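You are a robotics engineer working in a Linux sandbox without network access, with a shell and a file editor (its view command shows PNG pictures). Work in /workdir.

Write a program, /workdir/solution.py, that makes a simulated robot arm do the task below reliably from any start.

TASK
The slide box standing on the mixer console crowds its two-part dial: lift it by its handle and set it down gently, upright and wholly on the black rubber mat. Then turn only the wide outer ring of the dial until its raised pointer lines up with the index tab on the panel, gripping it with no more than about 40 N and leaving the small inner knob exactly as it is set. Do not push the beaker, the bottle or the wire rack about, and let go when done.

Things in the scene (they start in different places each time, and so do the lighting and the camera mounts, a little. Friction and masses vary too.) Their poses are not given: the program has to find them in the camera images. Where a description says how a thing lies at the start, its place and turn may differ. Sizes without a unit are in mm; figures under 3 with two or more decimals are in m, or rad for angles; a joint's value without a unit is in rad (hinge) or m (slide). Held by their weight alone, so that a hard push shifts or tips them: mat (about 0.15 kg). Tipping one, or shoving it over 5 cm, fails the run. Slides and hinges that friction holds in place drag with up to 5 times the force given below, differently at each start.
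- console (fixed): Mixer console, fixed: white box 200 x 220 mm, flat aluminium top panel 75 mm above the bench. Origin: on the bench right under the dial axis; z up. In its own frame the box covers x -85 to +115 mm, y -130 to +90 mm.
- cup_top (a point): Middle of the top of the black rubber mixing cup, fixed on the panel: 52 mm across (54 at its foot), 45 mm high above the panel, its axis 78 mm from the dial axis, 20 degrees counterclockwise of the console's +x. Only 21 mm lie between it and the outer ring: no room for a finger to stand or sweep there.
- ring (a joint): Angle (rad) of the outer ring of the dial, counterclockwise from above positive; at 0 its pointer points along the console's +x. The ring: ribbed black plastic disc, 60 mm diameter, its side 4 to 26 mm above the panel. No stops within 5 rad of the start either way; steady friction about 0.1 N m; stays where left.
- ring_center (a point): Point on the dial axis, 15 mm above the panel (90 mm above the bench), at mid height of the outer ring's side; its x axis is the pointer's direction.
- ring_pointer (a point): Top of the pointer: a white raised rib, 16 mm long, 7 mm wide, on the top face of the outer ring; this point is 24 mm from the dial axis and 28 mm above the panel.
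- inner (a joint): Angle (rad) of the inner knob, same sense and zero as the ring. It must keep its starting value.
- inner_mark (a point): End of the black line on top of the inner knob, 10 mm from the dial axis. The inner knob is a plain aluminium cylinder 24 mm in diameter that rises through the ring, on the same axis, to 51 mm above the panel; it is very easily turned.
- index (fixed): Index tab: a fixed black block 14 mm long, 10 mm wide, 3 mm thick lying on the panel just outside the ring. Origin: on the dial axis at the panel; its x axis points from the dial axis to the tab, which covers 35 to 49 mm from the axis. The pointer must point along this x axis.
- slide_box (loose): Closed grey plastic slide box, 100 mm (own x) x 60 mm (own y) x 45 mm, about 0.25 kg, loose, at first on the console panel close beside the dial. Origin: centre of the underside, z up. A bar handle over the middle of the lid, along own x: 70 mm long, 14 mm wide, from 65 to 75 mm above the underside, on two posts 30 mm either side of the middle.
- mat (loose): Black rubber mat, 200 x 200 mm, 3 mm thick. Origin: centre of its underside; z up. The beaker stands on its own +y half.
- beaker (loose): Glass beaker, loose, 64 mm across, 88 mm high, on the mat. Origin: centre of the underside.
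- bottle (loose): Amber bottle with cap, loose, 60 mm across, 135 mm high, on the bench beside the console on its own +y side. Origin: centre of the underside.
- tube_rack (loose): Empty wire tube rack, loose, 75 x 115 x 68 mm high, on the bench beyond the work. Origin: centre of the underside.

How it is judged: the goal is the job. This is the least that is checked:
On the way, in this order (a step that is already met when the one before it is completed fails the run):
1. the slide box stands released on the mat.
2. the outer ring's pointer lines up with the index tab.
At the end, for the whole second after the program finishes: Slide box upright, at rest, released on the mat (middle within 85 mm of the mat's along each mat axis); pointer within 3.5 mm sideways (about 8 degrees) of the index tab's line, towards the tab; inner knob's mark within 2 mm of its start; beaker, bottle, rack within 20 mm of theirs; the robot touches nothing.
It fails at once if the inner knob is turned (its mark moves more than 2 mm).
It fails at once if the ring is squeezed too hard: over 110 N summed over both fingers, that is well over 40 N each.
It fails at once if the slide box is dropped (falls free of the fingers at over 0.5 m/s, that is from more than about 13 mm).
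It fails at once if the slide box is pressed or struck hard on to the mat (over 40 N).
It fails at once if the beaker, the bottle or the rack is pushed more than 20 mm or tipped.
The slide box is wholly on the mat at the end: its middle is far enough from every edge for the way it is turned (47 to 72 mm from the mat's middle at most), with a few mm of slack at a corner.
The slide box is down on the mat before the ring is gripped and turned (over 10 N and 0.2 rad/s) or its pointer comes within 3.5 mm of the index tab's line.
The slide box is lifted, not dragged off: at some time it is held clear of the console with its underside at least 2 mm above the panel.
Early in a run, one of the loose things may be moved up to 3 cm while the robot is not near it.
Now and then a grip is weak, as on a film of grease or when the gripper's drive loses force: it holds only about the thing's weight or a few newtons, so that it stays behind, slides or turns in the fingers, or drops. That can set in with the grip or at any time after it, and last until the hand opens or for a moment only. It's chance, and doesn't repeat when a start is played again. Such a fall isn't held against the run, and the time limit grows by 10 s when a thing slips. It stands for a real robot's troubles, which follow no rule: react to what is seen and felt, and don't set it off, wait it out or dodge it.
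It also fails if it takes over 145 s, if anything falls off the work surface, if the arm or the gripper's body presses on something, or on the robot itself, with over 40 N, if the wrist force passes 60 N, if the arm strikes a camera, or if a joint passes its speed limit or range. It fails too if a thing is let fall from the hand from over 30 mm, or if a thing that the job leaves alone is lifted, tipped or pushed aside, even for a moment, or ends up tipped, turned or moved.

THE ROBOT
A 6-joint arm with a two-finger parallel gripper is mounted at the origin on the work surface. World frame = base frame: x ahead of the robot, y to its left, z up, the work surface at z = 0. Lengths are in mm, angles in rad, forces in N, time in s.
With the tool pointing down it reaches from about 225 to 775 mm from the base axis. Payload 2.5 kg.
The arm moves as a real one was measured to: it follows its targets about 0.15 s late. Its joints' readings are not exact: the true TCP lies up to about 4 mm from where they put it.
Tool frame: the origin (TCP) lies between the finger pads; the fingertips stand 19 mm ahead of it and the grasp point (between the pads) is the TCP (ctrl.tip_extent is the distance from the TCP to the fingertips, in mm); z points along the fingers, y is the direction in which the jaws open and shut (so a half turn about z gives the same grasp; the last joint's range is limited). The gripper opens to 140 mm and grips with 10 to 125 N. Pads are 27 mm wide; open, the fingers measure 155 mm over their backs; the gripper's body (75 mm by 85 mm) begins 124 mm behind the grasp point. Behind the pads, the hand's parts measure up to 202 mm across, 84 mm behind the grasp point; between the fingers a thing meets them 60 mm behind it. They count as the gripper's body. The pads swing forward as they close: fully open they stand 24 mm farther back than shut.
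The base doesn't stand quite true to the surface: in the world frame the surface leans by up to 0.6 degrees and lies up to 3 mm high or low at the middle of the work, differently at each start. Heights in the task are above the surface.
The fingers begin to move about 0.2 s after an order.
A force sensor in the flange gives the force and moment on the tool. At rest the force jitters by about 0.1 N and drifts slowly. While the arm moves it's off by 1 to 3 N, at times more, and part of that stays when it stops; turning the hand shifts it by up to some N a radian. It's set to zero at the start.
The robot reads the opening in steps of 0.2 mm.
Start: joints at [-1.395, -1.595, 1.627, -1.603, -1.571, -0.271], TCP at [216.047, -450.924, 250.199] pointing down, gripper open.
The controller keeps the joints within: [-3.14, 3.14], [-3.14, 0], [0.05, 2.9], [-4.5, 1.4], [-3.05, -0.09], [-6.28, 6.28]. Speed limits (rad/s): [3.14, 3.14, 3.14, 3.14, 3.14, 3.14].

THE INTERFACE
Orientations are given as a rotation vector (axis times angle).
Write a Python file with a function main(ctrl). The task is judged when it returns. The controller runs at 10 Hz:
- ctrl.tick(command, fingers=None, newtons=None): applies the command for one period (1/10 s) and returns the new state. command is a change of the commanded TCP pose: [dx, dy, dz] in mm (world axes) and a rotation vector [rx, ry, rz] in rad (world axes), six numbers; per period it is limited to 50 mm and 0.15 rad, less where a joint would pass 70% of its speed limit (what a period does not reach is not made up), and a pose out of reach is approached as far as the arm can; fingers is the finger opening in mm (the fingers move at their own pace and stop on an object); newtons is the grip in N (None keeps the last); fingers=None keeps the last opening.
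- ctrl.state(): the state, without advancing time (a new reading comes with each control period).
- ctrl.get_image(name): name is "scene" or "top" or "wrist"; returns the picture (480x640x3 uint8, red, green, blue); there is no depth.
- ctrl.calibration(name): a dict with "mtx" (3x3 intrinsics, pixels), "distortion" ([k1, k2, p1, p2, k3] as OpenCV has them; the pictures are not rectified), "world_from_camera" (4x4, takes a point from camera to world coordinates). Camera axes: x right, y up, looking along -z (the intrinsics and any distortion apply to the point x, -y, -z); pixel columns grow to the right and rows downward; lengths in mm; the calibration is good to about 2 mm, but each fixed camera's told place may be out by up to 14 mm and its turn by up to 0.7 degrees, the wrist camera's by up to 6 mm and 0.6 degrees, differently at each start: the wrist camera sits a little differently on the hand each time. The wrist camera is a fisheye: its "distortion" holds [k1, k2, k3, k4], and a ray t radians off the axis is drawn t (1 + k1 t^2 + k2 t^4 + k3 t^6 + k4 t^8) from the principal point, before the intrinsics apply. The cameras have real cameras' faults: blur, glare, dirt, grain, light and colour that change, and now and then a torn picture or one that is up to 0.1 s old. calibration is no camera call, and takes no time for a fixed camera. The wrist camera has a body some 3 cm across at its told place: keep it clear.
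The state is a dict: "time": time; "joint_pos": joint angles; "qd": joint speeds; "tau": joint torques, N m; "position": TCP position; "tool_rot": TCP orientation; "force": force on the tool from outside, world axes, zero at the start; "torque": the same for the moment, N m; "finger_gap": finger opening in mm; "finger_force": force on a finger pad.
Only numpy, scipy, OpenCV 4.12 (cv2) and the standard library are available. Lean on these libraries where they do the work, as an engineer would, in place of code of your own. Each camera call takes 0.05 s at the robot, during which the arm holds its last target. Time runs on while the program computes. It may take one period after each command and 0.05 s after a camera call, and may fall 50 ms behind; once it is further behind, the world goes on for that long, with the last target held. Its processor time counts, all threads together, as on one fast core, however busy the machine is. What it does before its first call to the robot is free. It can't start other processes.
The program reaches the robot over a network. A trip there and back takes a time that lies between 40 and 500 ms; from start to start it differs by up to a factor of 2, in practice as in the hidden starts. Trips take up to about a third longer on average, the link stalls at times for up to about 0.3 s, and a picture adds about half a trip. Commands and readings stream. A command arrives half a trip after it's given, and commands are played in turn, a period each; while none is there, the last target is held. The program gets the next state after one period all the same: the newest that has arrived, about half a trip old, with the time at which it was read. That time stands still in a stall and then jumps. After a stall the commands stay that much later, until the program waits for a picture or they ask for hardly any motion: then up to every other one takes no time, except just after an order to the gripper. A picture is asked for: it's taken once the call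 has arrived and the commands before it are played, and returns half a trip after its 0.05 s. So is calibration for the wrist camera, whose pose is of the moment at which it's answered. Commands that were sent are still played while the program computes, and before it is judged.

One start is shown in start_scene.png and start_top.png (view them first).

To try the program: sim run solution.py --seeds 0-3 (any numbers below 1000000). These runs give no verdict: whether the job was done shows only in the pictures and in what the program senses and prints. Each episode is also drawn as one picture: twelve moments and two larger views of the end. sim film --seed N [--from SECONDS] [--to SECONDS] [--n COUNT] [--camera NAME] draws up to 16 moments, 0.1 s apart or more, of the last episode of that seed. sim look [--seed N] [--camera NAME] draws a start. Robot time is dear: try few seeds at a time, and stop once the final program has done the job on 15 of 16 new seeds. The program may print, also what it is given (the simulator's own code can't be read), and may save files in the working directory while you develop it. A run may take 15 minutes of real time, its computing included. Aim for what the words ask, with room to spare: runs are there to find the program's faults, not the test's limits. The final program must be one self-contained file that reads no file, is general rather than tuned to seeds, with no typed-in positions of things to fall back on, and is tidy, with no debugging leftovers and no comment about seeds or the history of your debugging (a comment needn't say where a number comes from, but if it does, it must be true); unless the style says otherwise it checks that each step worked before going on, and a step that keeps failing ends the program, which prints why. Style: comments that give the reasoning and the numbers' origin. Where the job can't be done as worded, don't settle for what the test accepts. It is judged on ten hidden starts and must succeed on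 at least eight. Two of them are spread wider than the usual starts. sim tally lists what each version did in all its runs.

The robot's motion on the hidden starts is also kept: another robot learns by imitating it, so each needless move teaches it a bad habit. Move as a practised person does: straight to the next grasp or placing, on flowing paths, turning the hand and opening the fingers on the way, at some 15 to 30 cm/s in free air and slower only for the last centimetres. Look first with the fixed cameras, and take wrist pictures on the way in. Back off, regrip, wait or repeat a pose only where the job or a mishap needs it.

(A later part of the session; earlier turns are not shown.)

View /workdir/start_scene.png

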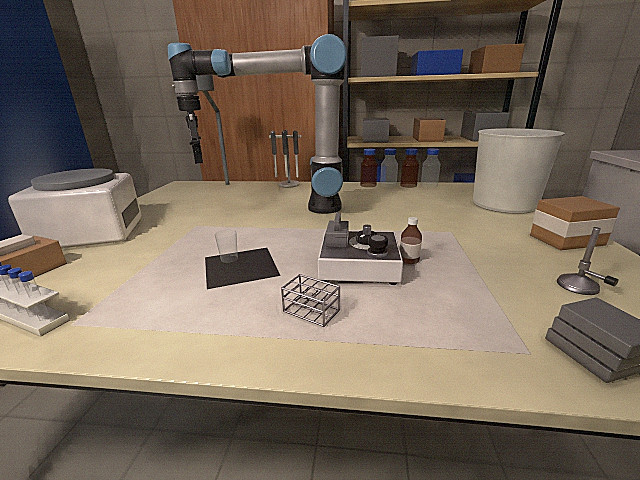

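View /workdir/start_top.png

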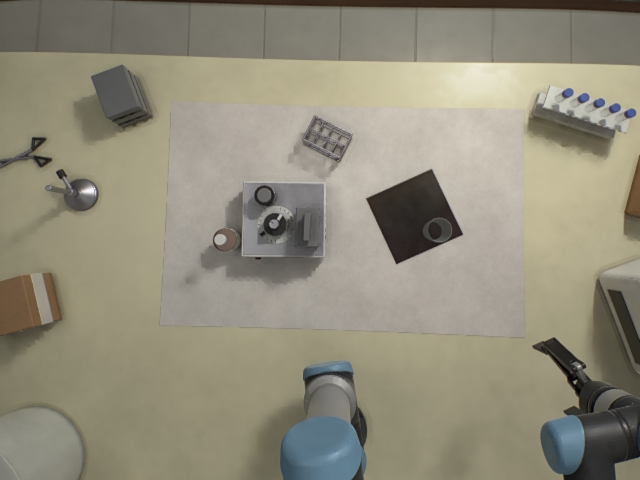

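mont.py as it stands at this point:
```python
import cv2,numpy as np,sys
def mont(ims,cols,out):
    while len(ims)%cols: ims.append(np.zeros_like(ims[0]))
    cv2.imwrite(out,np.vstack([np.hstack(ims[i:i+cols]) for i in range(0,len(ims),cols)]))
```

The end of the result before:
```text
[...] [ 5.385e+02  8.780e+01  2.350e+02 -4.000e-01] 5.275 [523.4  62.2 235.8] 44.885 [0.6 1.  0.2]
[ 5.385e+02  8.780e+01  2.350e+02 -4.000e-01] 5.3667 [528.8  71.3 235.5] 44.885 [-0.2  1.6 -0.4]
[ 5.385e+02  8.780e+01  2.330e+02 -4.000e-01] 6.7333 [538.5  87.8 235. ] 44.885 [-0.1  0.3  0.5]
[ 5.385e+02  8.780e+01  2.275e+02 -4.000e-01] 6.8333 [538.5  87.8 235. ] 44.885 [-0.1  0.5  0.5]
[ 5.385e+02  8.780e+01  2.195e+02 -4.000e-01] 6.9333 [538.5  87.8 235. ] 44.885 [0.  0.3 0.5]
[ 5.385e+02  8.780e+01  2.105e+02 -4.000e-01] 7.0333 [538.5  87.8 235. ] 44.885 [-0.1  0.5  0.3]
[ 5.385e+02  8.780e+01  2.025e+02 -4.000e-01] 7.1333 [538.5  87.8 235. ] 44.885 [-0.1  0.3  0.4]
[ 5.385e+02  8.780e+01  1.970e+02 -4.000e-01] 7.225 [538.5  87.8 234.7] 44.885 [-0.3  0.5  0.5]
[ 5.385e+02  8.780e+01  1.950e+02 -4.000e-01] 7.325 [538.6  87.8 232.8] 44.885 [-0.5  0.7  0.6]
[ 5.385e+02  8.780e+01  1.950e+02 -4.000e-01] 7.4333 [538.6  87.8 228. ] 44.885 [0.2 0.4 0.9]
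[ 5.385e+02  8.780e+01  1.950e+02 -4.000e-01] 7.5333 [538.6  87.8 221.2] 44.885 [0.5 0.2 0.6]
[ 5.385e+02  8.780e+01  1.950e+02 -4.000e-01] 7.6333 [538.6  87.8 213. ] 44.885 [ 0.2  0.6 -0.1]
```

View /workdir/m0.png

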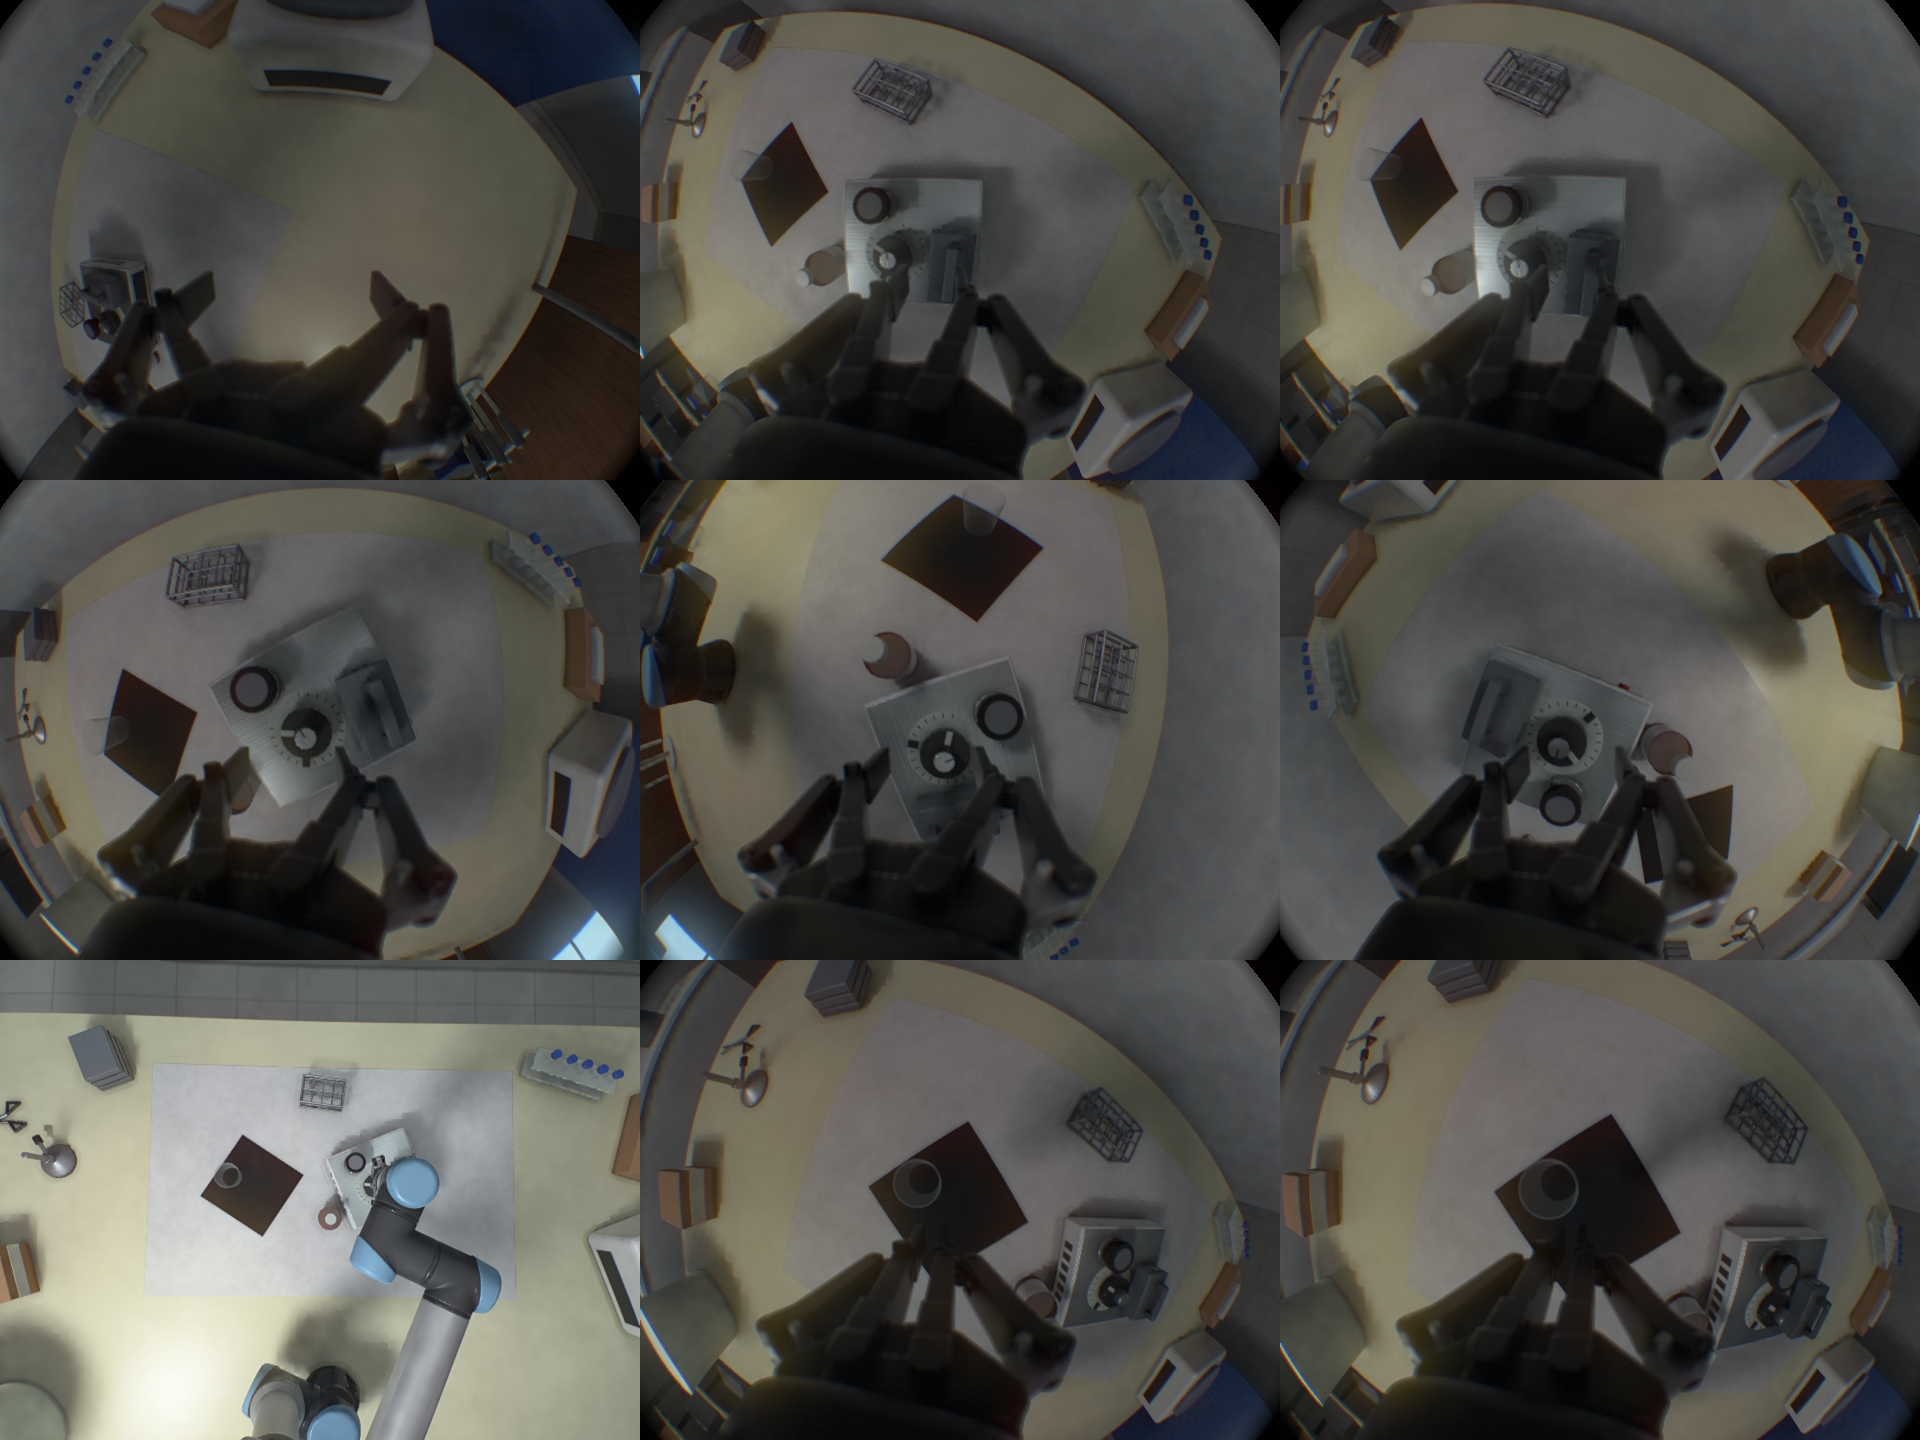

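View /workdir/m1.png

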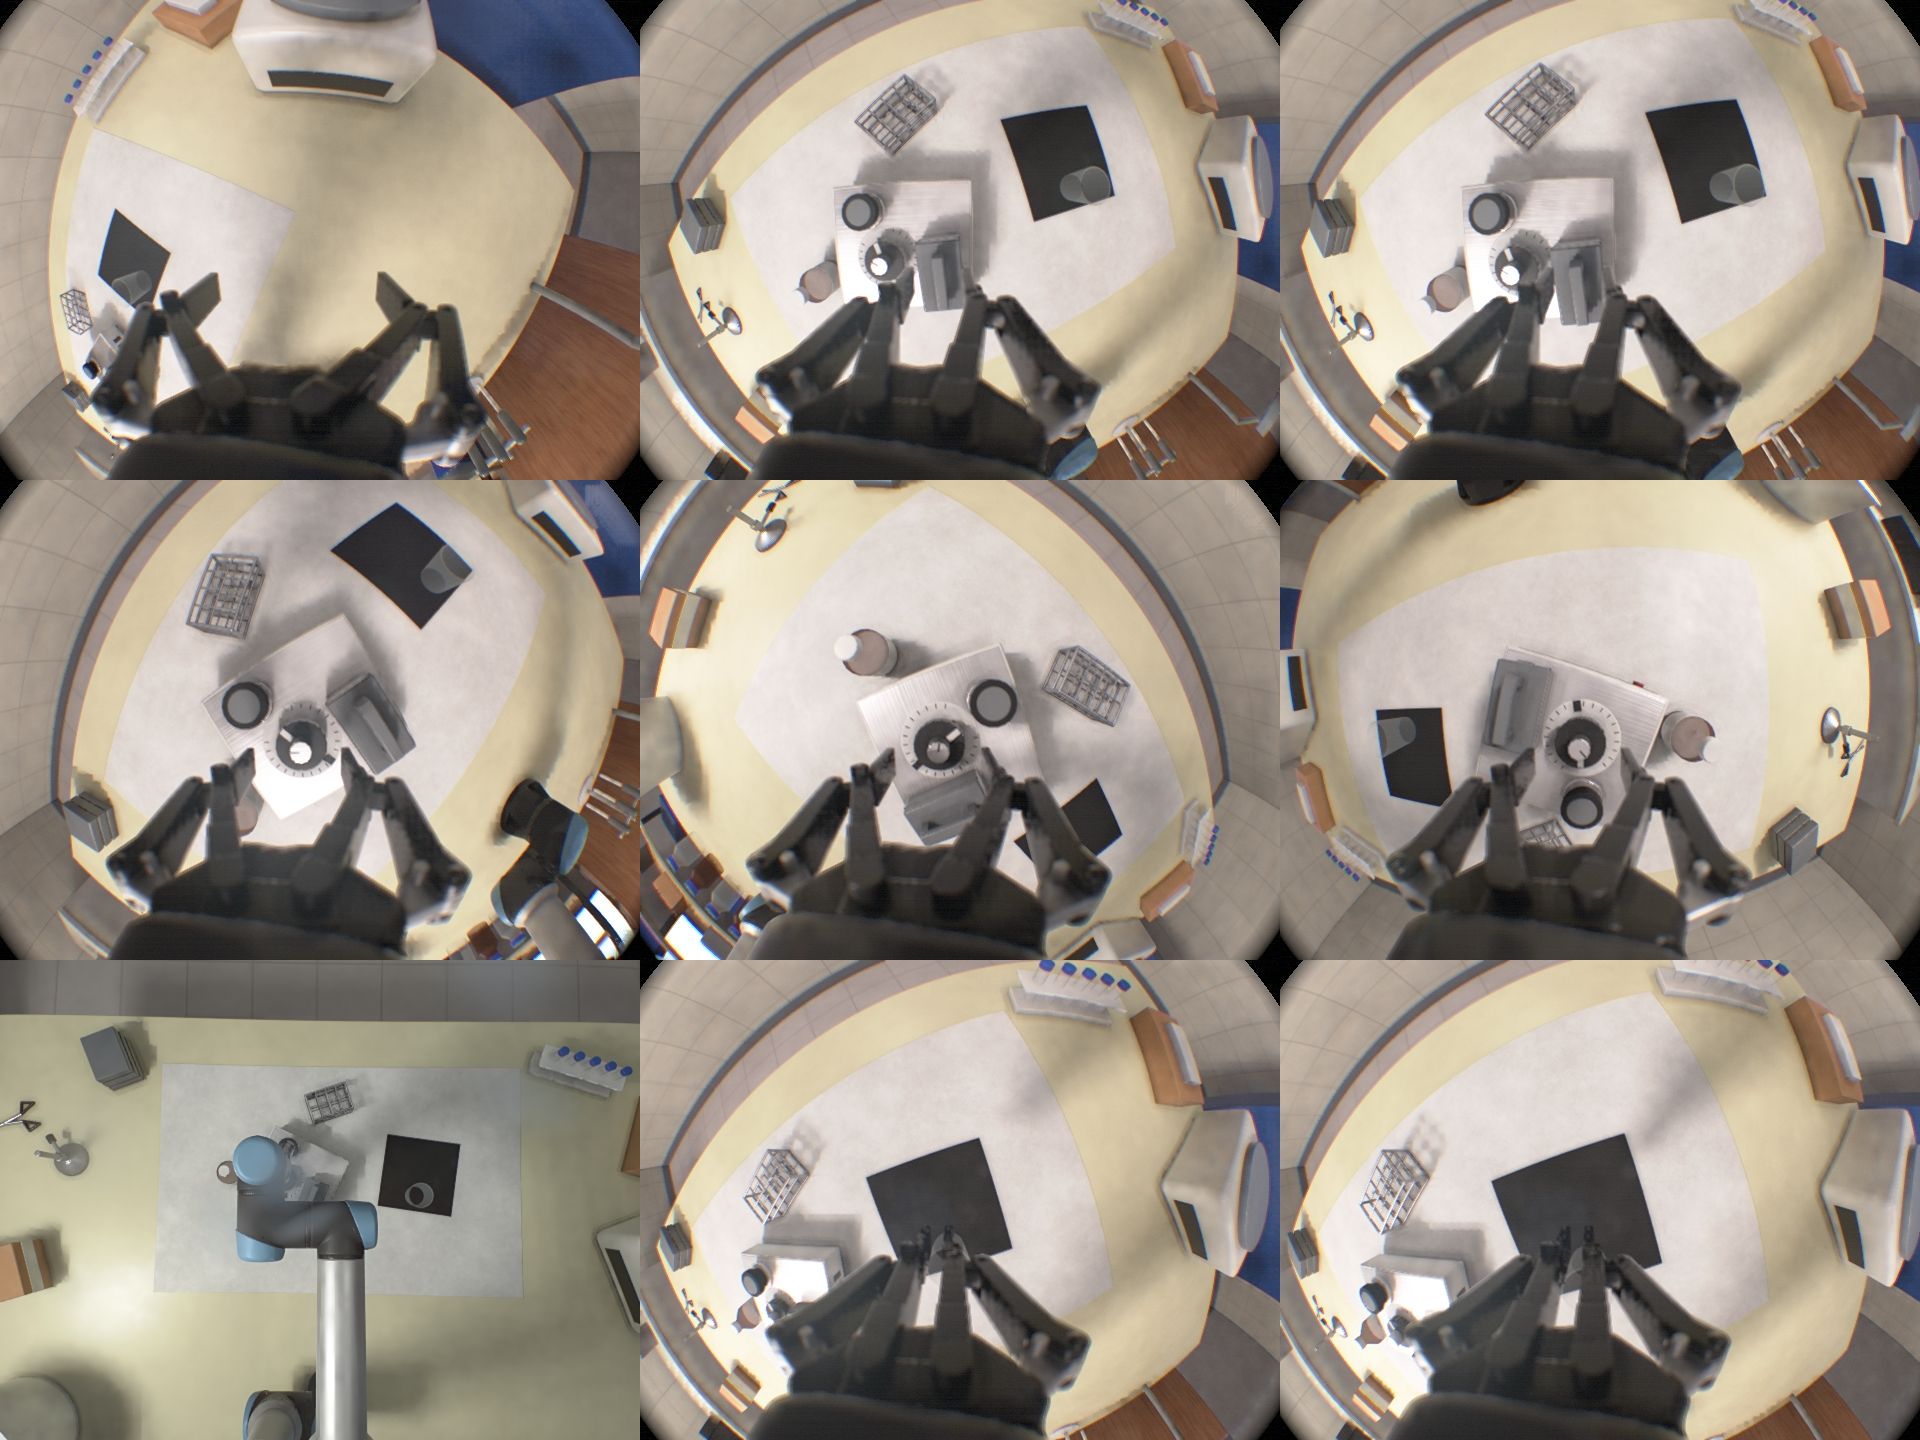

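```bash
cd /workdir; python3 -c "
from mont import *; import pickle,glob
ims=[];fi=[]
for k,f in enumerate(sorted(glob.glob('d/p1*'))):
    d=pickle.load(open(f,'rb'))
    g=lambda i:(255*(d['rec'][i]['img'][...,::-1]/255.)**0.7).astype(np.uint8)
    for i in (3,4,6): ims.append(cv2.resize(g(i)[180:340,(200 if i==3 else 215):(200 if i==3 else 215)+160],None,fx=4,fy=4,interpolation=cv2.INTER_CUBIC))
    fi.append(cv2.resize(g(1)[250:400,110:490],None,fx=4,fy=4,interpolation=cv2.INTER_CUBIC))
mont(ims,3,'m.png');mont(fi,1,'m2.png')
"
```

View /workdir/m.png

View /workdir/m2.png

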